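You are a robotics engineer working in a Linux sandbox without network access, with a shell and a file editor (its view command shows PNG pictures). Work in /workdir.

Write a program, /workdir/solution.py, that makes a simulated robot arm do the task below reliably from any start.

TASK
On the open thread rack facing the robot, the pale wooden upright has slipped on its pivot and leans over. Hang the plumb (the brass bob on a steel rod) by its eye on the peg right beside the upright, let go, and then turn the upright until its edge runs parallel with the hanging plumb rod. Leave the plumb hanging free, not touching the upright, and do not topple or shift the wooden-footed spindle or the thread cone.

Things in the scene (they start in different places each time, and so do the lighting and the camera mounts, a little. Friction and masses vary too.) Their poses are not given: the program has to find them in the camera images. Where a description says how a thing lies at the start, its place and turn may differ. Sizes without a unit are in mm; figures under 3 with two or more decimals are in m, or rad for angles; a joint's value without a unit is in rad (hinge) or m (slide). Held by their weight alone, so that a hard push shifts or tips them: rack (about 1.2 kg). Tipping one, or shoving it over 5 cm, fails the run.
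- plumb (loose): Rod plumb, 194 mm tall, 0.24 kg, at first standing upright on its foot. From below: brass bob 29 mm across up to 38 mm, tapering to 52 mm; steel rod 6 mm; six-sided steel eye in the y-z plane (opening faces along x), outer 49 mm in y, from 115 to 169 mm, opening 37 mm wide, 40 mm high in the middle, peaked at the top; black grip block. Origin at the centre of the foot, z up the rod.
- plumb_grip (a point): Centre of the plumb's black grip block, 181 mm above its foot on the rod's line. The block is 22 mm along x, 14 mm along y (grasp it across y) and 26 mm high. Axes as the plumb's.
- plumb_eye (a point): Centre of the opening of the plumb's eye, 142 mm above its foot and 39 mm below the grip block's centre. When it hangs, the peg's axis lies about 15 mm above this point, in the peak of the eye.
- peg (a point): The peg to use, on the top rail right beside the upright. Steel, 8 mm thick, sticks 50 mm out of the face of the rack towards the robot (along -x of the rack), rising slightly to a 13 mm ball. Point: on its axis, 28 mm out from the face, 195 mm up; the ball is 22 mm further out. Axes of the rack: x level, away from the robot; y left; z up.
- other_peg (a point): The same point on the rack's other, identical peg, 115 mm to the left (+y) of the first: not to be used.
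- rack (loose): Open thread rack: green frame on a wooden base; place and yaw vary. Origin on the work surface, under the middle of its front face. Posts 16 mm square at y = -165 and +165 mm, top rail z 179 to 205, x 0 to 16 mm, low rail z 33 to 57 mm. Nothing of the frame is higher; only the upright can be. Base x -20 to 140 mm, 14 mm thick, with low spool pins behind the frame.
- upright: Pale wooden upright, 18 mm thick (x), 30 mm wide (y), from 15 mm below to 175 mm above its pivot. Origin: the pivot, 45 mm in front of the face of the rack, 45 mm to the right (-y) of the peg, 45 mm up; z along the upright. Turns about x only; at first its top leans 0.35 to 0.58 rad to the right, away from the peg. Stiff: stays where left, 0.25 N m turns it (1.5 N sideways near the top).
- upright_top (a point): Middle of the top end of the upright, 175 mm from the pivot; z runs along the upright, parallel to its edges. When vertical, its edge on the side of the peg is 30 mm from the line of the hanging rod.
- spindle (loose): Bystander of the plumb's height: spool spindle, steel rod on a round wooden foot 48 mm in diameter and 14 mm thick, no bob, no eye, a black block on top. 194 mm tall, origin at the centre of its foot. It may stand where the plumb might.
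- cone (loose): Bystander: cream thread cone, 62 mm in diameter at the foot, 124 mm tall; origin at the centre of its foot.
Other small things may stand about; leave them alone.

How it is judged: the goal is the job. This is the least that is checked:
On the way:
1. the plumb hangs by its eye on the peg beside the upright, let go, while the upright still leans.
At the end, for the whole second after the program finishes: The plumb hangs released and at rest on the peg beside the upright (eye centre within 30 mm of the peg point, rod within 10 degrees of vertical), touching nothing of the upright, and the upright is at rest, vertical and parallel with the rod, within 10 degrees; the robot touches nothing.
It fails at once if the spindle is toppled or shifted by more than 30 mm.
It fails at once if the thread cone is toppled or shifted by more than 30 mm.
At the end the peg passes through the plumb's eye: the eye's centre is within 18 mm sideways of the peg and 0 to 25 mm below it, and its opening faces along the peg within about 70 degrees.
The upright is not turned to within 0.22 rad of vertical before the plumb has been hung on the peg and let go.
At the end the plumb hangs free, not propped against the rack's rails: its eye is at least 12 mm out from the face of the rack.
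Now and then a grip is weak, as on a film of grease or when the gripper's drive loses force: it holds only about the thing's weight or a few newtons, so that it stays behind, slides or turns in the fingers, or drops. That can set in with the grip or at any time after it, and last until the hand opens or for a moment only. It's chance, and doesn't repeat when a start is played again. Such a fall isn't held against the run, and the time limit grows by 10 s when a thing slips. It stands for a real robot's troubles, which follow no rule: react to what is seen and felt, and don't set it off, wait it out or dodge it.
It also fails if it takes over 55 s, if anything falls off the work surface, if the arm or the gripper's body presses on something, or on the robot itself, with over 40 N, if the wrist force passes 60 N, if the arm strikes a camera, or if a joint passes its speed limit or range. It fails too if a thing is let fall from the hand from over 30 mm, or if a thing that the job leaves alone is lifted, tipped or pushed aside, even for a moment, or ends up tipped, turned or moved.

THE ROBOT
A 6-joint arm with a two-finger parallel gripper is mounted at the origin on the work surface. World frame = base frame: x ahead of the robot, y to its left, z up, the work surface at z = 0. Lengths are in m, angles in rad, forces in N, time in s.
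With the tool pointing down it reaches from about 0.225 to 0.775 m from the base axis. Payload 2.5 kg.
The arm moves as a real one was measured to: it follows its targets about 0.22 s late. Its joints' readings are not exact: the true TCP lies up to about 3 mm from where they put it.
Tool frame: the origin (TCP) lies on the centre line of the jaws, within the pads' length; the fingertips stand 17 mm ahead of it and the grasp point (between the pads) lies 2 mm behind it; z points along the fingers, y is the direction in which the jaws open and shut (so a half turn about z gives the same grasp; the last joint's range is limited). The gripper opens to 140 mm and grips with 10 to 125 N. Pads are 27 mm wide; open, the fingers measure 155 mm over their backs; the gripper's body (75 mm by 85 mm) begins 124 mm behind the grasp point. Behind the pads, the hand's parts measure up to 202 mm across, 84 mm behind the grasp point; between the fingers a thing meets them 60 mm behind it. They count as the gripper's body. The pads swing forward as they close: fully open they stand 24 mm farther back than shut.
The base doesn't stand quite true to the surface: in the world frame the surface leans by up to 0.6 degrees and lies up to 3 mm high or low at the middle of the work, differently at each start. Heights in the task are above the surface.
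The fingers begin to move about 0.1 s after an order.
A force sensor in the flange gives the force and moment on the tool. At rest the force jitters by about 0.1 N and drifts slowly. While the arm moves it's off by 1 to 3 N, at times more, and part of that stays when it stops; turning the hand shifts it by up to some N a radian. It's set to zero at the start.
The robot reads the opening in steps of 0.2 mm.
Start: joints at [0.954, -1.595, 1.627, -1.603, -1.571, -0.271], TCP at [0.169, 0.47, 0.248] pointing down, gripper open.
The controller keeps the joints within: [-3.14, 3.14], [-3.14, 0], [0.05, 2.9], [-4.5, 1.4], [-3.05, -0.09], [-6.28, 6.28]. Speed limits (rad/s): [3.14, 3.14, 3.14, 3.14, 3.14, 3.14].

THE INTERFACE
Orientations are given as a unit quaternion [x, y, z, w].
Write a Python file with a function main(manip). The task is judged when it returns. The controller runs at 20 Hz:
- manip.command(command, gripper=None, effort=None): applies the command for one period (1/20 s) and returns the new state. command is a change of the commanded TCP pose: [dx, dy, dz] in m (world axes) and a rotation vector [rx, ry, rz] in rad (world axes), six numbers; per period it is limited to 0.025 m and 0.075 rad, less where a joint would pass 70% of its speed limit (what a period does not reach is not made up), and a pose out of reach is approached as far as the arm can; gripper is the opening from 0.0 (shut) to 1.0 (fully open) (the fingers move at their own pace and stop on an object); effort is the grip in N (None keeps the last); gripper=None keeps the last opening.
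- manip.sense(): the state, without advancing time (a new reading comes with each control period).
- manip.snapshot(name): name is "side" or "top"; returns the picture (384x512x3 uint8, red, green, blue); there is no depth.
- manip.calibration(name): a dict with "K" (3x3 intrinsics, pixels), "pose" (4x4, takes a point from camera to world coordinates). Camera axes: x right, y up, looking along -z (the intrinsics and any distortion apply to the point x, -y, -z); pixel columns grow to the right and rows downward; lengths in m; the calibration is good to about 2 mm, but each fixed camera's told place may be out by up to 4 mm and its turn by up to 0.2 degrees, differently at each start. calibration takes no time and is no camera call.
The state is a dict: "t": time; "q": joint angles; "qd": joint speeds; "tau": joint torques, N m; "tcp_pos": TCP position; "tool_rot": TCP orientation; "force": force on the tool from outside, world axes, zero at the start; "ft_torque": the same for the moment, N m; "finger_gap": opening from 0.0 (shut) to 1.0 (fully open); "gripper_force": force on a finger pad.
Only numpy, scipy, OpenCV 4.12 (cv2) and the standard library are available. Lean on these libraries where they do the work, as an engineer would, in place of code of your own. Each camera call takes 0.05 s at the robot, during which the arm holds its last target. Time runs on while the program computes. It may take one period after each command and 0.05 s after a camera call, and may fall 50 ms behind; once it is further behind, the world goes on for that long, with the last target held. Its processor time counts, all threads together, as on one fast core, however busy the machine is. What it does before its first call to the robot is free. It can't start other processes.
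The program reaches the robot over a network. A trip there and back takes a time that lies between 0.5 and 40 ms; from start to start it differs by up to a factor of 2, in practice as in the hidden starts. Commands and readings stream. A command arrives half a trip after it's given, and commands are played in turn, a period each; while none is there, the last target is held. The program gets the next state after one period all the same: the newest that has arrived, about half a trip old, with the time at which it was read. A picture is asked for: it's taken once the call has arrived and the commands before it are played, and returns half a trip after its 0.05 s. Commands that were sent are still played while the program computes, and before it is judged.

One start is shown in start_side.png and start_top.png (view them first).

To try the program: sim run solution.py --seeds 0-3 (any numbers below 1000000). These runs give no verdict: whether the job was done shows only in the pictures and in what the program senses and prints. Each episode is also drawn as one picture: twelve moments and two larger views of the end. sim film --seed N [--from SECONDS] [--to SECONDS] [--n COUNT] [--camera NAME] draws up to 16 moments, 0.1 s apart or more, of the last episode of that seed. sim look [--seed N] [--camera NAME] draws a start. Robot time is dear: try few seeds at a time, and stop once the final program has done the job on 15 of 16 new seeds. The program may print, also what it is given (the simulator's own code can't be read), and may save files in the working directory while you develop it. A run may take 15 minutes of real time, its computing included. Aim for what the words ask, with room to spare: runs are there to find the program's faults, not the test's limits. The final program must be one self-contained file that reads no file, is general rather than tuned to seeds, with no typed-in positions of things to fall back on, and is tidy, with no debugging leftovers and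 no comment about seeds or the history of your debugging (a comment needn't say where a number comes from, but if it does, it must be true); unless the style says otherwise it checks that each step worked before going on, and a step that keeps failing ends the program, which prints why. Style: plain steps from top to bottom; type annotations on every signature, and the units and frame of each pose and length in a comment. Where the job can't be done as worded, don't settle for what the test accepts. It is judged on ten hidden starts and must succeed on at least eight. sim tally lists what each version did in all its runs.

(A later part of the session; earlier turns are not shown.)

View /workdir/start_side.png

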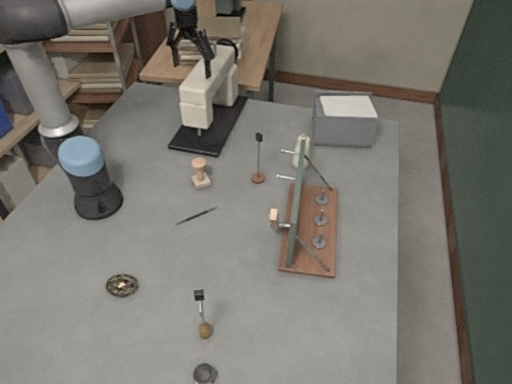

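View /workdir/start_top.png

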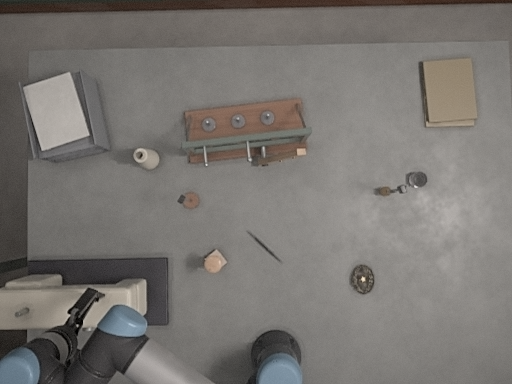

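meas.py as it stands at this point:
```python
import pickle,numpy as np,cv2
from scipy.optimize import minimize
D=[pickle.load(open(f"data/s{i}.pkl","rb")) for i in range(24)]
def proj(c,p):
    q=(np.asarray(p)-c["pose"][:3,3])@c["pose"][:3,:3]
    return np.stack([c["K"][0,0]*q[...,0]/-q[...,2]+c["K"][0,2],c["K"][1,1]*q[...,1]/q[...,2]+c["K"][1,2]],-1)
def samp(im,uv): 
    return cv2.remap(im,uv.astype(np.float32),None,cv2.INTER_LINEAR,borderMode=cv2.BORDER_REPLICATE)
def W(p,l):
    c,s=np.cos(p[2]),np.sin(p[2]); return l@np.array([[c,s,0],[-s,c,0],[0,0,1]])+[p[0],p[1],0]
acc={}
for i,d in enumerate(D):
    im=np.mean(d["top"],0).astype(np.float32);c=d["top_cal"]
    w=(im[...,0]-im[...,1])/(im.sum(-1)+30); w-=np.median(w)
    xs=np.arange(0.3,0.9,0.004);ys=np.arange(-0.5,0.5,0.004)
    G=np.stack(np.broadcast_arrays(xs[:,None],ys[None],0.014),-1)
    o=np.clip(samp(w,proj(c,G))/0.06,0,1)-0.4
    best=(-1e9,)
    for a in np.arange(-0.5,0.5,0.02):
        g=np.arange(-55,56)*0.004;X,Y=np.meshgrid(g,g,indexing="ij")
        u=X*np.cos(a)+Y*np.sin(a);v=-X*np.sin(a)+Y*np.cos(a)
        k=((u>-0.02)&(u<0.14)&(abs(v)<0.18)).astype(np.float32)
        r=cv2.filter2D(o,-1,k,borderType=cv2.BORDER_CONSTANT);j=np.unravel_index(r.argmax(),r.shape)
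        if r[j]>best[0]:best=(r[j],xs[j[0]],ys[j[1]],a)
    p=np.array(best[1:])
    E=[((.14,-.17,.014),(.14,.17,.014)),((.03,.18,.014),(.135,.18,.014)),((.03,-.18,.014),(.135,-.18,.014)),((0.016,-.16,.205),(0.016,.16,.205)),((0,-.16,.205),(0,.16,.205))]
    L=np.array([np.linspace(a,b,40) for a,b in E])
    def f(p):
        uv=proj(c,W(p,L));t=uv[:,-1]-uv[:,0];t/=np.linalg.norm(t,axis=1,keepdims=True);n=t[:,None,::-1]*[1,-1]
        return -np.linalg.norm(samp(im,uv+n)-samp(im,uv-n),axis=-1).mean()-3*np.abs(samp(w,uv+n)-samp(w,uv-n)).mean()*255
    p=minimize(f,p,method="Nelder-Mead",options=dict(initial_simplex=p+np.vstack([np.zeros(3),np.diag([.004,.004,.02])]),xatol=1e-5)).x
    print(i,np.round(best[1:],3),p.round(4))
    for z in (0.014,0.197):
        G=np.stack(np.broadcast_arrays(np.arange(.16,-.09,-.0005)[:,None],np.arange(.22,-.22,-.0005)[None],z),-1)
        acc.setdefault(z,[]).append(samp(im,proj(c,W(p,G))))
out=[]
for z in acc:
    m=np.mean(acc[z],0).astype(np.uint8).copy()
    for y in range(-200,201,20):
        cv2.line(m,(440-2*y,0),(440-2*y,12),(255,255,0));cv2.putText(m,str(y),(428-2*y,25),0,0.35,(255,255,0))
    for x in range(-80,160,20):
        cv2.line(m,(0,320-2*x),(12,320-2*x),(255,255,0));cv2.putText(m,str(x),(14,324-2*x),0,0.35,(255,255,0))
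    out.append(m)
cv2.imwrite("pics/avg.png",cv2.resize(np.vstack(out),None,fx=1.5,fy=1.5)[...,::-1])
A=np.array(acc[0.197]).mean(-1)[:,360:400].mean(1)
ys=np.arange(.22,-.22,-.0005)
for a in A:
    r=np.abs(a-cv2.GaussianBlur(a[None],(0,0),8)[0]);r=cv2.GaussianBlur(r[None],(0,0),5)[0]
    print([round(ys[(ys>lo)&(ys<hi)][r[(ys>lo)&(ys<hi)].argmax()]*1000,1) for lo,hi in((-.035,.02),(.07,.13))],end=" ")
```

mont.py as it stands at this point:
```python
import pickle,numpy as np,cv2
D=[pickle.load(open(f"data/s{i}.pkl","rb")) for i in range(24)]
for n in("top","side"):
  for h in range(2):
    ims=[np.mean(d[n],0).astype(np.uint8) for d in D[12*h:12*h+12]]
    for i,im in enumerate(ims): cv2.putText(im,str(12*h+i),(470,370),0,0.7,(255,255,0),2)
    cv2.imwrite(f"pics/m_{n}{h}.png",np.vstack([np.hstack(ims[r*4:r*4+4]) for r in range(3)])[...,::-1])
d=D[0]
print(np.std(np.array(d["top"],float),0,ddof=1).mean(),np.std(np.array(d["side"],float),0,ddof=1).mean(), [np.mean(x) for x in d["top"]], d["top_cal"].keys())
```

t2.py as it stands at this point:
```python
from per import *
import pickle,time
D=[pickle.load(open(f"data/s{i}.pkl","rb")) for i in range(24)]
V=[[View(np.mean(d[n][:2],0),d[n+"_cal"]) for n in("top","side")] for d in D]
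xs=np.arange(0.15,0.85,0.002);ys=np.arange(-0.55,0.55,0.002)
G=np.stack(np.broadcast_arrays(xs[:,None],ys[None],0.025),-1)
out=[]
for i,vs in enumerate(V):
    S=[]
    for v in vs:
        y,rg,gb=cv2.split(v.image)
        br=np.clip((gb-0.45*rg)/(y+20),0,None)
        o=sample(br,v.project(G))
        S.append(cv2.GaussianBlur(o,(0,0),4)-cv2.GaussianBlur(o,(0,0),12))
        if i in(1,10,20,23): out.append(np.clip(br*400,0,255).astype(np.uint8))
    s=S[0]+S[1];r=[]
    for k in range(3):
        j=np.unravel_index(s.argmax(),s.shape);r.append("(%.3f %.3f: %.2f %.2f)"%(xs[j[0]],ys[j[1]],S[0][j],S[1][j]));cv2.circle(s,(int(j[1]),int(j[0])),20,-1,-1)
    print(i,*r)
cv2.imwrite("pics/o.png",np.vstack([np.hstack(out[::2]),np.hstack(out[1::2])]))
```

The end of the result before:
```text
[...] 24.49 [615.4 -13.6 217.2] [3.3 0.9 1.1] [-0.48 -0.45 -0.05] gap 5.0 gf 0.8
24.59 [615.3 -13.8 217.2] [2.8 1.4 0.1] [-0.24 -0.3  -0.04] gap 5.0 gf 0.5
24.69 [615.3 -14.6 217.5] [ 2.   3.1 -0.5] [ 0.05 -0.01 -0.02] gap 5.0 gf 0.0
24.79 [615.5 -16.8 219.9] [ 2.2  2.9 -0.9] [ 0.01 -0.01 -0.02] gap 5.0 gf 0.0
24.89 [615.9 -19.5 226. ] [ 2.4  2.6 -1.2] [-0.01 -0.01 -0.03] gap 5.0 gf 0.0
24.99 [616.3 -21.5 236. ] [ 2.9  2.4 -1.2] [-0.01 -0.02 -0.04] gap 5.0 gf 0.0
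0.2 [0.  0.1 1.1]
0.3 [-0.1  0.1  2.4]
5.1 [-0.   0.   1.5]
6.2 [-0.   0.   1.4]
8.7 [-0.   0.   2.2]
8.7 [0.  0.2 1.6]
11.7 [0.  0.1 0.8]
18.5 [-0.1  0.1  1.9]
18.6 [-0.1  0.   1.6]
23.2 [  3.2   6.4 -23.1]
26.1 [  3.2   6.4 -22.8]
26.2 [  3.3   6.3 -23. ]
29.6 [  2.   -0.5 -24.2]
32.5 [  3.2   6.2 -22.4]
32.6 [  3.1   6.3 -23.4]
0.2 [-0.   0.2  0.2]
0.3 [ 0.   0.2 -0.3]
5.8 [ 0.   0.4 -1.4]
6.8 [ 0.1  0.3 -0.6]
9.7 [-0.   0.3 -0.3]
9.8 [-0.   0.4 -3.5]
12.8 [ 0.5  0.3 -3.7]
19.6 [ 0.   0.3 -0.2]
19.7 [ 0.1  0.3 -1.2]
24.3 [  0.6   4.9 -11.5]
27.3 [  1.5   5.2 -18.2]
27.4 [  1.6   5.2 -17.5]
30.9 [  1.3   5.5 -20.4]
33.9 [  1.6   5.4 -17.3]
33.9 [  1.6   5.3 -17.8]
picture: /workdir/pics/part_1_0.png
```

```bash
cd /workdir; cat > solution.py <<'E'
"""Hang the plumb on the peg beside the upright, then turn the upright vertical.

Lengths are in m, angles in rad, forces in N and times in s. A pose is a 4x4 matrix that takes
points from a thing's own frame to the world (robot base) frame, unless another frame is named.
"""
from __future__ import annotations

from dataclasses import dataclass
from typing import Any, Callable, Sequence

import cv2
import numpy as np
from scipy.ndimage import gaussian_filter1d
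from scipy.optimize import minimize
from scipy.spatial.transform import Rotation, Slerp

cv2.setNumThreads(1)

Array = np.ndarray
Vector = Sequence[float] | Array


class Setback(Exception):
    """A step did not work, but the job can be taken up again after a fresh look."""


class Failure(Exception):
    """The job cannot go on."""


# ---------------------------------------------------------------- geometry

def pose(xyz: Vector = (0, 0, 0), rotvec: Vector = (0, 0, 0)) -> Array:
    """The pose with its origin at xyz (m), turned by rotvec (rad), both in the parent frame."""
    matrix = np.eye(4)
    matrix[:3, :3] = cv2.Rodrigues(np.array(rotvec, float))[0]
    matrix[:3, 3] = xyz
    return matrix


def flat(x: float, y: float, yaw: float) -> Array:
    """A level pose at x, y (m) on the plane z = 0 of the parent frame."""
    return pose((x, y, 0), (0, 0, yaw))


def raised(frame: Array, height: float) -> Array:
    """The pose moved up by height (m, world z)."""
    return pose((0, 0, height)) @ frame


def turned_about(point: Vector, rotvec: Vector) -> Array:
    """A turn by rotvec (rad) about point (m), both in the frame that is turned."""
    return pose(point, rotvec) @ pose(-np.asarray(point))


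def apply(frame: Array, points: Vector) -> Array:
    """Points (m) given in the frame, expressed in its parent frame."""
    return np.asarray(points) @ frame[:3, :3].T + frame[:3, 3]


def line(start: Vector, end: Vector, step: float) -> Array:
    """Edge samples about step (m) apart: pairs of a point and a second one further along."""
    points = np.linspace(start, end, int(np.linalg.norm(np.subtract(end, start)) / step) + 2)
    return np.stack([points[1:-1], points[2:]], 1)


def ring(centre: Vector, radius: float, count: int) -> Array:
    """Edge samples, as from line(), on a level circle (m)."""
    angle = np.linspace(0, 2 * np.pi, count, endpoint=False)[:, None] + [0, 0.01]
    return centre + radius * np.stack([np.cos(angle), np.sin(angle), 0 * angle], -1)


def box(low: Vector, high: Vector) -> Array:
    """The corners (m) of a box."""
    return np.stack(np.meshgrid(*zip(low, high)), -1).reshape(-1, 3)


def lathed(*profile: tuple[float, float]) -> Array:
    """Points on a solid that is round about z, from its (radius, z) profile (m)."""
    return np.concatenate([ring((0, 0, z), radius, 12)[:, 0] for radius, z in profile])


# ---------------------------------------------------------------- the things

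# Rack frame, m. The base's width, the spool discs and the peg's y were measured in pictures.
PEG = np.array([-0.028, 0.0, 0.195])
PIVOT = np.array([-0.045, -0.045, 0.045])
RACK_OUTLINE = box((-0.06, -0.18, 0), (0.14, 0.18, 0))  # seen from above, with pegs and upright
RACK_EDGES = np.concatenate(
    [line((0.14, -0.18, 0.014), (0.14, 0.18, 0.014), 0.01),
     line((-0.02, 0, 0.014), (-0.02, 0.18, 0.014), 0.01)]
    + [line((-0.02, y, 0.014), (0.14, y, 0.014), 0.005) for y in (-0.18, 0.18)]
    + [line((x, -0.173, 0.205), (x, 0.173, 0.205), 0.005) for x in (0, 0.016)]
    + [line((0, y, 0.205), (0.016, y, 0.205), 0.001) for y in (-0.173, 0.173)]
    + [ring((0.09, y, 0.02), 0.02, 28) for y in (-0.07, 0.02, 0.11)])

# Upright frame, m.
UPRIGHT_CORNER = np.array([0, -0.015, 0.175])  # middle of its top edge away from the peg
UPRIGHT_SECTION = [(-0.009, -0.015), (0.009, -0.015), (0.009, 0.015), (-0.009, 0.015)]
UPRIGHT_EDGES = np.concatenate(
    [line((*UPRIGHT_SECTION[i - 1], 0.175), (*UPRIGHT_SECTION[i], 0.175), 0.002) for i in range(4)]
    + [line((*corner, 0), (*corner, 0.175), 0.012) for corner in UPRIGHT_SECTION])

# Plumb frame, m. A shape is a list of convex parts, each of one colour.
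BOB = np.array([0, 0, 0.022])
EYE = np.array([0, 0, 0.142])
GRIP = np.array([0, 0, 0.181])
EYE_OUTER, EYE_INNER = (
    [(0, peak), (side, shoulder), (side, -shoulder), (0, -peak), (-side, -shoulder), (-side, shoulder)]
    for side, shoulder, peak in ((0.0245, 0.0123, 0.027), (0.0185, 0.009, 0.020)))  # (y, z) from EYE
BOB_SHAPE = [lathed((0.0145, 0), (0.0145, 0.038), (0.005, 0.052))]
STEM_SHAPE = [lathed((0.003, 0.052), (0.003, 0.116))] + [
    EYE + [(x, *rim[j]) for x in (-0.003, 0.003) for rim in (EYE_OUTER, EYE_INNER) for j in (i - 1, i)]
    for i in range(6)]
BLOCK_SHAPE = [box((-0.011, -0.007, z), (0.011, 0.007, 0.194)) for z in (0.168, 0.194)]
PLUMB_SHAPE = BOB_SHAPE + STEM_SHAPE + BLOCK_SHAPE
SPINDLE_SHAPE = [lathed((0.024, 0), (0.024, 0.014)), lathed((0.003, 0.014), (0.003, 0.168))] + BLOCK_SHAPE


def upright_pose(lean: float) -> Array:
    """The upright's pose in the rack frame; lean (rad) is positive away from the peg."""
    return pose(PIVOT, (lean, 0, 0))


# ---------------------------------------------------------------- seeing

CELL = 0.003  # m, of the map of the work surface
MAP_CORNER = np.array([0.1, -0.6])  # m, world x and y of the map's first cell
MAP_XY = MAP_CORNER + CELL * np.moveaxis(np.indices((280, 400)), 0, -1)  # m, world


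def sample(image: Array, pixels: Array) -> Array:
    """The image's values at a 1- or 2-dimensional array of (column, row) positions."""
    grid = np.asarray(pixels, np.float32).reshape(-1, pixels.shape[-2], 2)
    values = cv2.remap(image, grid, None, cv2.INTER_LINEAR, borderMode=cv2.BORDER_REPLICATE)
    return values.reshape(pixels.shape[:-1] + image.shape[2:])


def opponent(rgb: Array, gain: float) -> Array:
    """Brightness, red less green and green less blue, the last two times gain."""
    red, green, blue = cv2.split(rgb)
    return cv2.merge([(red + green + blue) / 3, gain * (red - green), gain * (green - blue)])


class View:
    """A picture, balanced so that the work surface is mid grey, with its camera's geometry."""

    def __init__(self, rgb: Array, calibration: dict[str, Array]) -> None:
        camera = np.asarray(calibration["pose"])
        self.origin = camera[:3, 3]  # m, world
        self.matrix = calibration["K"] @ np.diag([1, -1, -1]) @ np.linalg.inv(camera)[:3]
        rgb = rgb.astype(np.float32)
        rgb *= 128 / np.median(rgb[130:330:2, 130:390:2], axis=(0, 1))
        self.colour = opponent(rgb, 2)
        bright, red, yellow = cv2.split(self.colour)
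        self.wood = red / (bright + 20)
        self.warm = (red + yellow) / (bright + 80)
        self.brass = np.maximum(yellow - 0.3 * red, 0) / (bright + 80)
        detail = opponent(rgb - cv2.medianBlur(rgb.clip(0, 255).astype(np.uint8), 25), 1.5)
        self.detail = detail / np.sqrt(50 ** 2 + (detail ** 2).sum(-1, keepdims=True))

    def project(self, points: Array) -> Array:
        """The pixels of points (m, world)."""
        scaled = points @ self.matrix[:, :3].T + self.matrix[:, 3]
        return scaled[..., :2] / scaled[..., 2:]

    def shifted(self, point: Array, shift: Array) -> Array:
        """The point (m, world) moved across the line of sight by shift (pixels)."""
        ray = np.linalg.solve(self.matrix[:, :3], [*(self.project(point) + shift), 1])
        return self.origin + ray * np.linalg.norm(point - self.origin) / np.linalg.norm(ray)

    def on_map(self, image: Array, height: float) -> Array:
        """The image laid on the map, as it falls on the level plane at height (m, world z)."""
        return sample(image, self.project(np.insert(MAP_XY, 2, height, axis=-1)))

    def edge_strength(self, edges: Array) -> float:
        """How strongly the colour changes across the edge samples (m, world)."""
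        here, ahead = np.moveaxis(self.project(edges), 1, 0)
        across = (ahead - here)[:, ::-1] * [1, -1]
        across *= 0.8 / (np.linalg.norm(across, axis=1, keepdims=True) + 1e-9)
        change = sample(self.colour, here + across) - sample(self.colour, here - across)
        return float(np.sqrt(np.linalg.norm(change, axis=1) + 4).mean())

    def match(self, shape: list[Array], frame: Array, reach: float = 4) -> tuple[Array, Array]:
        """Draw the shape at a pose and slide it over the picture by up to reach pixels.

        Returns how much of the picture's detail each part explains at the best shift, and
        that shift (pixels). The parts' colours are fitted: steel may look dark or bright.
        """
        fine = 6
        parts = [apply(frame, part) for part in shape]
        outlines = [self.project(part) for part in parts]
        corner = np.floor(np.concatenate(outlines).min(0)) - 1
        width, height = (np.concatenate(outlines).max(0) + 3 - corner).astype(int)
        labels = np.zeros((height * fine, width * fine), np.uint8)
        for k in np.argsort([-np.linalg.norm(part.mean(0) - self.origin) for part in parts]):
            outline = np.rint(((outlines[k] - corner + 0.5) * fine - 0.5) * 8).astype(np.int32)
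            cv2.fillConvexPoly(labels, cv2.convexHull(outline), int(k) + 1, shift=3)
        columns, rows = cv2.findNonZero(labels)[:, 0].T
        used, index = np.unique(rows // fine * width + columns // fine, return_inverse=True)
        cover = np.zeros((len(parts), len(used)), np.float32)
        np.add.at(cover, (labels[rows, columns] - 1, index), np.float32(1 / fine ** 2))

        steps = np.arange(-reach, reach + 0.1, 0.5)
        shifts = np.stack(np.meshgrid(steps, steps), -1).reshape(-1, 2)
        pixels = corner + np.stack([used % width, used // width], -1)
        sums = cover @ sample(self.detail, pixels[:, None] + shifts).reshape(len(used), -1)
        colours = np.linalg.solve(cover @ cover.T + 0.5 * np.eye(len(parts)), sums)
        explained = (colours * sums).reshape(len(parts), len(shifts), 3).sum(-1)
        best = explained.sum(0).argmax()
        return explained[:, best], shifts[best]


def take_view(manip: Any, name: str) -> View:
    """The mean of two pictures from the named camera."""
    return View(np.mean([manip.snapshot(name) for _ in range(2)], 0), manip.calibration(name))


def triangulate(views: list[View], points: list[Array], height: float) -> Array:
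    """Fuse each camera's sighting of a point with its expected height (all m, world)."""
    ray_error, height_error = 0.003, 0.002  # m
    weight = np.diag([0, 0, height_error ** -2])
    pull = weight @ [0, 0, height]
    for view, point in zip(views, points):
        ray = (point - view.origin) / np.linalg.norm(point - view.origin)
        across = (np.eye(3) - np.outer(ray, ray)) / ray_error ** 2
        weight, pull = weight + across, pull + across @ point
    return np.linalg.solve(weight, pull)


def climb(score: Callable[[Array], float], start: Array, steps: Vector) -> Array:
    """The local maximum of score near start; steps gives each parameter's scale."""
    simplex = np.vstack([np.zeros(len(start)), np.eye(len(start))])
    options = {"initial_simplex": simplex, "xatol": 0.03, "fatol": np.inf}
    best = minimize(lambda u: -score(start + u * steps), simplex[0], method="Nelder-Mead", options=options)
    return start + best.x * steps


def search_rack(top: View) -> Array:
    """The rack's rough x, y (m, world) and yaw, from its red-brown base."""
    wood = np.clip(top.on_map(top.wood, 0.014) / 0.3, 0, 1)[::2, ::2] - 0.3
    offsets = 2 * CELL * (np.moveaxis(np.indices((81, 81)), 0, -1) - 40)  # m, world axes
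    found = []
    for yaw in np.arange(-0.6, 0.61, 0.03):
        x, y = np.moveaxis(offsets @ flat(0, 0, yaw)[:2, :2], -1, 0)  # m, rack frame
        base = ((x > -0.02) & (x < 0.14) & (abs(y) < 0.18)).astype(np.float32)
        fill = cv2.filter2D(wood, -1, base / base.sum(), borderType=cv2.BORDER_CONSTANT)
        found.append((fill.max(), *MAP_XY[::2, ::2].reshape(-1, 2)[fill.argmax()], yaw))
    fill, *place = max(found)
    if fill < 0.05:
        raise Failure("the rack is not in the top picture")
    return np.array(place)


def fit_rack(view: View, guess: Array, yaws: Vector) -> Array:
    """The rack's x, y (m, world) and yaw as this camera sees it; yaws are offsets to try."""
    def score(place: Array) -> float:
        return view.edge_strength(apply(flat(*place), RACK_EDGES))

    steps = np.arange(-0.015, 0.016, 0.003)
    start = max((guess + (dx, dy, yaw) for dx in steps for dy in steps for yaw in yaws), key=score)
    return climb(score, start, (0.002, 0.002, 0.01))


@dataclass
class Scene:
    """What one look with both cameras shows."""
    views: list[View]  # top, side
    rack_seen: list[Array]  # the rack's pose by each camera alone, calibration error included
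    rack: Array  # the rack's pose by both
    lean: float  # rad, of the upright in the rack frame


def look(manip: Any) -> Scene:
    """Find the rack and the upright's lean."""
    top, side = views = [take_view(manip, name) for name in ("top", "side")]
    by_top = fit_rack(top, search_rack(top), (-0.02, 0, 0.02))
    by_side = fit_rack(side, by_top, (0,))
    seen = [flat(*by_top), flat(*by_side)]
    peg = triangulate(views, [apply(rack, PEG) for rack in seen], PEG[2])  # m, world
    rack = pose(peg, (0, 0, (by_top[2] + by_side[2]) / 2)) @ pose(-PEG)

    def score(lean: float) -> float:
        return sum(view.edge_strength(apply(frame @ upright_pose(lean), UPRIGHT_EDGES))
                   for view, frame in zip(views, seen))

    return Scene(views, seen, rack, float(max(np.arange(-0.2, 0.8, 0.005), key=score)))


def brass_spots(views: list[View], count: int) -> list[Array]:
    """The x, y (m, world) of the likeliest places for the bob, best first."""
    brass = sum(view.on_map(view.brass, 0.02) for view in views)
    blobs = cv2.GaussianBlur(brass, (0, 0), 0.008 / CELL) - cv2.GaussianBlur(brass, (0, 0), 0.021 / CELL)
    spots = []
    for _ in range(count):
        spots.append(MAP_XY.reshape(-1, 2)[blobs.argmax()])
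        blobs[np.linalg.norm(MAP_XY - spots[-1], axis=-1) < 0.045] = -np.inf
    return spots


def best_pose(views: list[View], shape: list[Array], poses: list[Array]) -> tuple[Array, float]:
    """The pose at which the shape explains most in all the views, and how much that is."""
    scores = [sum(view.match(shape, frame)[0].sum() for view in views) for frame in poses]
    return poses[int(np.argmax(scores))], max(scores)


def find_plumb(scene: Scene) -> Array:
    """The pose of the plumb on the work surface."""
    views = scene.views
    for spot in brass_spots(views, 5):
        standing = [flat(*spot, yaw) for yaw in np.arange(0, np.pi, np.pi / 24)]
        plumb, score = best_pose(views, PLUMB_SHAPE, standing)
        fits = [view.match(PLUMB_SHAPE, plumb) for view in views]
        eye = apply(plumb, EYE)
        seen = triangulate(views, [view.shifted(eye, shift) for view, (_, shift) in zip(views, fits)], eye[2])
        return pose(seen - eye) @ plumb
    raise Failure("the plumb is not in the pictures")


def find_held_plumb(manip: Any, scene: Scene, expected: Array) -> Array:
    """The pose of the plumb in the hand, by the side camera, relative to the rack as it saw it."""
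    side = take_view(manip, "side")
    to_camera = scene.rack_seen[1] @ np.linalg.inv(scene.rack)  # takes on the calibration error
    shape = BOB_SHAPE + STEM_SHAPE
    swings = [to_camera @ expected @ turned_about(GRIP, (0, swing, 0)) for swing in np.arange(-0.3, 0.31, 0.025)]
    fits = [side.match(shape, frame, 7) for frame in swings]
    best = int(np.argmax([explained.sum() for explained, _ in fits]))
    eye = apply(swings[best], EYE)
    print("held", fits[best][0].round(1), fits[best][1], best - 12)
    return np.linalg.inv(to_camera) @ pose(side.shifted(eye, fits[best][1]) - eye) @ swings[best]


def plumb_hangs(scene: Scene) -> bool:
    """Whether the pictures show the plumb hanging from the peg."""
    return True


def clearance_map(scene: Scene, plumb: Array) -> Array:
    """For each map cell, the distance (m) to the rack or another coloured thing than the plumb."""
    top = scene.views[0]
    taken = (cv2.blur(top.on_map(top.warm, 0.02), (3, 3)) > 0.1).astype(np.uint8)
    taken[np.linalg.norm(MAP_XY - apply(plumb, BOB)[:2], axis=-1) < 0.035] = 0
    outline = (apply(scene.rack, RACK_OUTLINE)[:, :2] - MAP_CORNER) / CELL
    cv2.fillConvexPoly(taken, cv2.convexHull(outline[:, ::-1].astype(np.int32)), 1)
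    return CELL * cv2.distanceTransform(1 - taken, cv2.DIST_L2, 5)


def clearance_at(clearance: Array, points: Array) -> Array:
    """The clearance (m) at points (m, world x and y)."""
    return sample(clearance, ((points - MAP_CORNER) / CELL)[..., ::-1])


def detour(clearance: Array, start: Array, end: Array) -> Array:
    """The via point of a short two-leg way that keeps clear of things (m, world x and y)."""
    vias = MAP_XY[::6, ::6].reshape(-1, 2)
    vias = vias[np.linalg.norm(vias, axis=1) > 0.28]
    cost = np.zeros(len(vias))
    for tip in (start, end):
        crowding = np.maximum(0.06 - clearance_at(clearance, np.linspace(tip, vias, 40, axis=1)), 0)
        cost += np.linalg.norm(vias - tip, axis=1) * (1 + ((crowding / 0.005) ** 2).mean(1))
    return vias[cost.argmin()]


# ---------------------------------------------------------------- moving

PERIOD = 0.05  # s
FULL_GAP = 0.14  # m, between the open pads
DOWN = pose(rotvec=(np.pi, 0, 0))  # turns a level frame into a tool frame that points down
HALF_TURN = flat(0, 0, np.pi)


class Arm:
    """Smooth, guarded TCP moves on top of the controller's pose increments."""

    def __init__(self, manip: Any) -> None:
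        self.manip = manip
        self.state = manip.sense()
        self.target = self.tcp()  # the commanded TCP pose

    def tcp(self) -> Array:
        """The measured TCP pose."""
        return pose(self.state["tcp_pos"], Rotation.from_quat(self.state["tool_rot"]).as_rotvec())

    def gap(self) -> float:
        """The opening between the pads (m)."""
        return self.state["finger_gap"] * FULL_GAP

    def nearest(self, tool: Array) -> Array:
        """Of a TCP pose and its half-turned twin, the one that turns the wrist less."""
        return max(tool, tool @ HALF_TURN, key=lambda twin: twin[:3, 1] @ self.target[:3, 1])

    def step(self, target: Array) -> None:
        """Command a TCP pose close to the last for one period."""
        turn = Rotation.from_matrix(target[:3, :3] @ self.target[:3, :3].T).as_rotvec()
        self.state = self.manip.command(np.r_[target[:3, 3] - self.target[:3, 3], turn])
        self.target = target

    def wait(self, seconds: float) -> None:
        """Hold the target."""
        for _ in range(round(seconds / PERIOD)):
            self.step(self.target)

    def fingers(self, gap: float, effort: float | None = None, seconds: float = 0) -> None:
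        """Order an opening (m) and a grip force, and give the fingers some time."""
        self.state = self.manip.command(np.zeros(6), gripper=gap / FULL_GAP, effort=effort)
        self.wait(seconds)

    def move(self, *goals: Array, speed: float = 0.45, settle: float = 0.3,
             until: Callable[[], bool] = lambda: False) -> bool:
        """Pass through the TCP poses at speed (m/s), rounding corners. True if until() cut it short."""
        poses = np.array([self.target, *goals])
        turns = Rotation.from_matrix(poses[:, :3, :3])
        seconds = np.maximum(np.linalg.norm(np.diff(poses[:, :3, 3], axis=0), axis=1) / speed,
                             (turns[1:] * turns[:-1].inv()).magnitude() / 1.3)
        knots = np.r_[0, np.cumsum(seconds + 1e-3)]
        times = np.arange(-4 * PERIOD, knots[-1] + 5 * PERIOD + settle, PERIOD).clip(0, knots[-1])
        track = np.stack([np.interp(times, knots, column) for column in (*poses[:, :3, 3].T, knots)], 1)
        track = gaussian_filter1d(track, 2, axis=0, mode="nearest", truncate=2)
        for xyz, turn in zip(track[:, :3], Slerp(knots, turns)(track[:, 3].clip(0, knots[-1])).as_rotvec()):
            self.step(pose(xyz, turn))
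            if until():
                return True
        if settle and np.abs(self.tcp() - self.target)[:3, 3].max() > 0.015:
            raise Failure(f"the arm cannot reach {self.target[:3, 3].round(3)}")
        return False

    def feel(self, goal: Array, speed: float, touched: Callable[[], bool]) -> bool:
        """Creep to a TCP pose at speed (m/s); on a touch, stay where the arm is and return True."""
        if not self.move(goal, speed=speed, until=touched):
            return False
        self.step(self.tcp())
        self.wait(0.3)
        return True

    def lower(self, depth: float, speed: float) -> bool:
        """Go down by up to depth (m) at speed (m/s); True if something came to bear the hand."""
        free = self.state["force"][2]
        return self.feel(raised(self.target, -depth), speed, lambda: self.state["force"][2] - free > 2.5)


# ---------------------------------------------------------------- the job

TRAVEL_HEIGHT = 0.34  # m, world z of the TCP, above everything on the surface
LOOKOUT = (0.2, 0.24)  # m, world x and y of the TCP, where the arm hides none of the work
TOP_GRASP = pose((0, 0, 0.189)) @ DOWN  # TCP pose in the plumb frame; fingertips just above the eye
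OPEN_GAP = 0.05  # m
STAGE = np.array([-0.12, 0, PEG[2]])  # m, rack frame: the eye's place before it is threaded
FINGERTIP = 0.017  # m, ahead of the TCP
PAD_HALF_WIDTH = 0.0135  # m


def at_travel_height(tool: Array) -> Array:
    """The TCP pose moved up or down to the travel height."""
    return raised(tool, TRAVEL_HEIGHT - tool[2, 3])


def look_from_aside(arm: Arm) -> Scene:
    """Lift the hand clear, take it out of the cameras' way and look."""
    lookout = pose((*LOOKOUT, TRAVEL_HEIGHT))
    lookout[:3, :3] = arm.target[:3, :3]
    arm.move(at_travel_height(arm.target), lookout, settle=0.1)
    return look(arm.manip)


def holding(arm: Arm) -> bool:
    """Whether the pads stand as far apart as the grip block is thick."""
    return 0.008 < arm.gap() < 0.017


def carry(arm: Arm, *goals: Array, speed: float) -> None:
    """Move through the TCP poses at speed (m/s), stopping if the plumb leaves the hand."""
    if arm.move(*goals, speed=speed, until=lambda: not holding(arm)):
        raise Setback("the plumb slipped out of the fingers")


def pick(arm: Arm, plumb: Array) -> Array:
    """Grip the standing plumb's block from above; returns the TCP pose in the plumb frame."""
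    grasp = arm.nearest(plumb @ TOP_GRASP)
    arm.move(at_travel_height(arm.target), settle=0)
    arm.fingers(OPEN_GAP)
    arm.move(at_travel_height(grasp), raised(grasp, 0.05), settle=0)
    arm.move(grasp, speed=0.12)
    arm.fingers(0, 50, 0.5)
    if not holding(arm):
        gap = arm.gap()
        arm.fingers(OPEN_GAP, seconds=0.5)
        raise Setback(f"the fingers closed to {gap * 1000:.0f} mm, not on the grip block")
    return TOP_GRASP


def set_down(arm: Arm, plumb: Array, grasp: Array) -> None:
    """Stand the held plumb at a pose and let go; grasp is the TCP pose in the plumb frame."""
    carry(arm, raised(plumb @ grasp, 0.015), speed=0.15)
    arm.lower(0.025, 0.02)
    arm.fingers(OPEN_GAP, seconds=0.6)


def hang(arm: Arm, scene: Scene, plumb: Array) -> None:
    """Pick up the standing plumb, thread its eye over the peg, lower it and let go."""
    grasp = pick(arm, plumb)
    stage = arm.nearest(scene.rack @ pose(STAGE - EYE) @ grasp)
    lifted = raised(arm.target, stage[2, 3] - arm.target[2, 3])
    via = stage.copy()
    via[:2, 3] = detour(clearance_map(scene, plumb), plumb[:2, 3], stage[:2, 3])
    carry(arm, lifted, speed=0.12)
    carry(arm, via, stage, speed=0.2)
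    arm.manip.mark("stage")

    expected = arm.tcp() @ np.linalg.inv(grasp)
    held = find_held_plumb(arm.manip, scene, expected)
    offset = apply(held, EYE) - apply(expected, EYE)  # m, world axes
    print("offset", (offset * 1000).round(1))
    floor = raised(expected, scene.rack[2, 3] - expected[2, 3])
    if np.linalg.norm(offset) > 0.012 or held[2, 2] < np.cos(0.09):
        set_down(arm, floor, np.linalg.inv(held) @ arm.tcp())
        raise Setback("the plumb slid or turned in the fingers")

    inward = scene.rack[:3, 0]
    before, over = (pose(inward * (x - STAGE[0]) - offset) @ stage for x in (-0.072, PEG[0]))
    carry(arm, before, speed=0.12)
    free = arm.state["ft_torque"]
    bumped = arm.feel(over, 0.04, lambda: np.linalg.norm(arm.state["ft_torque"] - free) > 0.5 or not holding(arm))
    arm.manip.mark("threaded %s" % bumped)
    if not holding(arm):
        raise Setback("the plumb slipped out of the fingers")
    if bumped or not arm.lower(0.027, 0.012):
        if not bumped:
            carry(arm, over, speed=0.05)
        carry(arm, stage, speed=0.08)
        set_down(arm, floor, grasp)
        raise Setback("the eye missed the peg")
    arm.manip.mark("lowered %.1f" % (1000 * (over[2, 3] - arm.target[2, 3])))
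    arm.fingers(0.04, 10, 0.5)


def push_upright(arm: Arm, rack: Array, start: float, end: float) -> None:
    """Push the upright's top corner with the side of the fingers, from lean start to lean end."""
    def tool(lean: float, overlap: float, back: float = 0) -> Array:
        """The TCP pose with the fingertips overlap (m) below the corner and back (m) short of it."""
        place = apply(upright_pose(lean), UPRIGHT_CORNER) + (0, -PAD_HALF_WIDTH - back, FINGERTIP - overlap)
        return arm.nearest(rack @ pose(place, (0, 0, np.pi / 2)) @ DOWN)

    # The fingers rise faster than the corner, so that friction helps the turn and spares the rack.
    leans = np.linspace(start, end, 7)
    arc = [tool(lean, 0.013 + 0.025 * (lean - end)) for lean in leans]
    entry = tool(start, 0.013 + 0.025 * (start - end), 0.012)
    leave = tool(end, 0.01, 0.01)
    arm.fingers(0.005)
    arm.move(at_travel_height(entry), raised(entry, 0.045), settle=0)
    arm.move(entry, speed=0.12, settle=0)
    arm.manip.mark("push")
    arm.move(*arc, speed=0.06)
    arm.manip.mark("pushed")
    arm.move(leave, speed=0.06, settle=0)


def main(manip: Any) -> None:
    """Do the job, or print why it had to stop."""
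    arm = Arm(manip)
    try:
        scene = look(manip)
        for _ in range(4):
            try:
                hang(arm, scene, find_plumb(scene))
                done = True
            except Setback as setback:
                print(f"{arm.state['t']:.1f} s: {setback}")
                done = False
            scene = look_from_aside(arm)
            if done and plumb_hangs(scene):
                break
        else:
            raise Failure("the plumb could not be hung")
        manip.mark("hung")

        rack, start, end = scene.rack, scene.lean, 0.04
        for _ in range(3):
            push_upright(arm, rack, start, end)
            scene = look_from_aside(arm)
            print("lean", start, end, scene.lean, ((scene.rack - rack)[:3, 3] * 1000).round(1))
            if scene.lean < 0.02:
                break
            start, end = end, end - scene.lean
    except Failure as failure:
        print(f"Stopped: {failure}")
E
cat > dev.py <<'E'
import sys; sys.path.insert(0,"/workdir")
import solution,harness
def main(m): harness.run(solution.main,m)
E
cat > t6.py <<'E'
import solution as S,pickle,numpy as np,time,cv2
np.set_printoptions(suppress=True,linewidth=200)
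class M:
    def __init__(s,d): s.d=d;s.k=0
    def snapshot(s,n): s.k+=1;return s.d[n][s.k%2]
    def calibration(s,n): return s.d[n+"_cal"]
T=[]
for i in range(24):
    m=M(pickle.load(open(f"data/s{i}.pkl","rb")));t0=time.process_time()
    sc=S.look(m);t1=time.process_time();p=S.find_plumb(sc);t2=time.process_time()
    cl=S.clearance_map(sc,p);st=S.apply(sc.rack,S.STAGE)[:2];v=S.detour(cl,p[:2,3],st)
    path=np.vstack([np.linspace(p[:2,3],v,30),np.linspace(v,st,30)])
    print(i,sc.rack[:3,3].round(3),round(sc.lean,3),p[:3,3].round(3),np.degrees(np.arctan2(p[1,0],p[0,0])).round(),"clear",S.clearance_at(cl,path).min().round(3),np.round([t1-t0,t2-t1,time.process_time()-t2],2))
    im=cv2.cvtColor(np.clip(cl*3000,0,200).astype(np.uint8),cv2.COLOR_GRAY2BGR)
    cv2.polylines(im,[((path-S.MAP_CORNER)/S.CELL)[:,::-1].astype(np.int32)],False,(0,0,255),2);T.append(im[::-1,::-1])
cv2.imwrite("pics/o.png",np.vstack([np.hstack(T[r*4:r*4+4]) for r in range(6)]))
E
OPENBLAS_NUM_THREADS=1 python3 t6.py
```

View /workdir/pics/o.png

```text
0 [ 0.634  0.014 -0.   ] 0.44 [ 0.42  -0.086  0.   ] 23.0 clear 0.058 [1.63 0.56 0.04]
1 [ 0.649  0.076 -0.002] 0.405 [ 0.558 -0.222 -0.001] 23.0 clear 0.058 [1.48 0.63 0.03]
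2 [0.508 0.072 0.   ] 0.385 [ 0.484 -0.323 -0.   ] 0.0 clear 0.059 [1.43 0.68 0.05]
3 [ 0.672 -0.099 -0.   ] 0.42 [ 0.551 -0.253 -0.   ] 158.0 clear 0.058 [1.32 0.62 0.04]
4 [ 0.71  -0.033 -0.001] 0.48 [ 0.462 -0.236 -0.001] 158.0 clear 0.058 [1.46 0.57 0.04]
5 [0.689 0.118 0.   ] 0.36 [0.465 0.317 0.001] 60.0 clear 0.059 [1.5  0.51 0.05]
6 [ 0.674 -0.1    0.   ] 0.445 [0.534 0.263 0.001] 23.0 clear 0.059 [1.44 0.44 0.04]
7 [0.593 0.038 0.   ] 0.57 [ 0.451 -0.143  0.   ] 75.0 clear 0.058 [1.39 0.57 0.05]
8 [ 0.601 -0.023 -0.   ] 0.49 [ 0.439  0.257 -0.   ] 158.0 clear 0.059 [1.46 0.49 0.04]
9 [ 0.703 -0.118  0.   ] 0.515 [0.557 0.323 0.   ] 37.0 clear 0.058 [1.29 0.46 0.04]
10 [ 0.626 -0.066  0.   ] 0.555 [ 0.445 -0.242  0.001] 120.0 clear 0.058 [1.39 0.59 0.05]
11 [ 0.653 -0.088 -0.001] 0.47 [ 0.448  0.21  -0.   ] 90.0 clear 0.058 [1.39 0.43 0.03]
12 [ 0.61   0.115 -0.   ] 0.39 [ 0.567 -0.17  -0.   ] 112.0 clear 0.057 [1.43 0.59 0.04]
13 [ 0.627  0.15  -0.   ] 0.46 [ 0.525 -0.082  0.   ] 0.0 clear 0.058 [1.37 0.54 0.05]
14 [ 0.686 -0.094 -0.001] 0.41 [ 0.488  0.133 -0.001] 53.0 clear 0.058 [1.39 0.49 0.04]
15 [ 0.613 -0.028 -0.001] 0.565 [ 0.511  0.281 -0.   ] 120.0 clear 0.058 [1.44 0.54 0.04]
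16 [ 0.484  0.045 -0.   ] 0.4 [ 0.4   -0.173 -0.   ] 53.0 clear 0.044 [1.39 0.56 0.05]
17 [ 0.713 -0.016 -0.001] 0.39 [ 0.504  0.209 -0.001] 75.0 clear 0.059 [1.44 0.43 0.04]
18 [0.603 0.037 0.   ] 0.49 [0.379 0.217 0.   ] 23.0 clear 0.059 [1.39 0.51 0.04]
19 [ 0.693  0.012 -0.   ] 0.555 [ 0.503  0.269 -0.   ] 172.0 clear 0.057 [1.42 0.5  0.04]
20 [ 0.49  -0.036 -0.   ] 0.365 [ 0.488  0.23  -0.   ] 23.0 clear 0.051 [1.33 0.47 0.04]
21 [ 0.625 -0.003 -0.001] 0.415 [ 0.395  0.276 -0.001] 82.0 clear 0.059 [1.37 0.48 0.04]
22 [ 0.651 -0.015  0.   ] 0.55 [0.421 0.361 0.   ] 37.0 clear 0.058 [1.53 0.55 0.05]
23 [ 0.656  0.096 -0.   ] 0.515 [ 0.531 -0.301  0.   ] 30.0 clear 0.058 [1.52 0.68 0.04]
```

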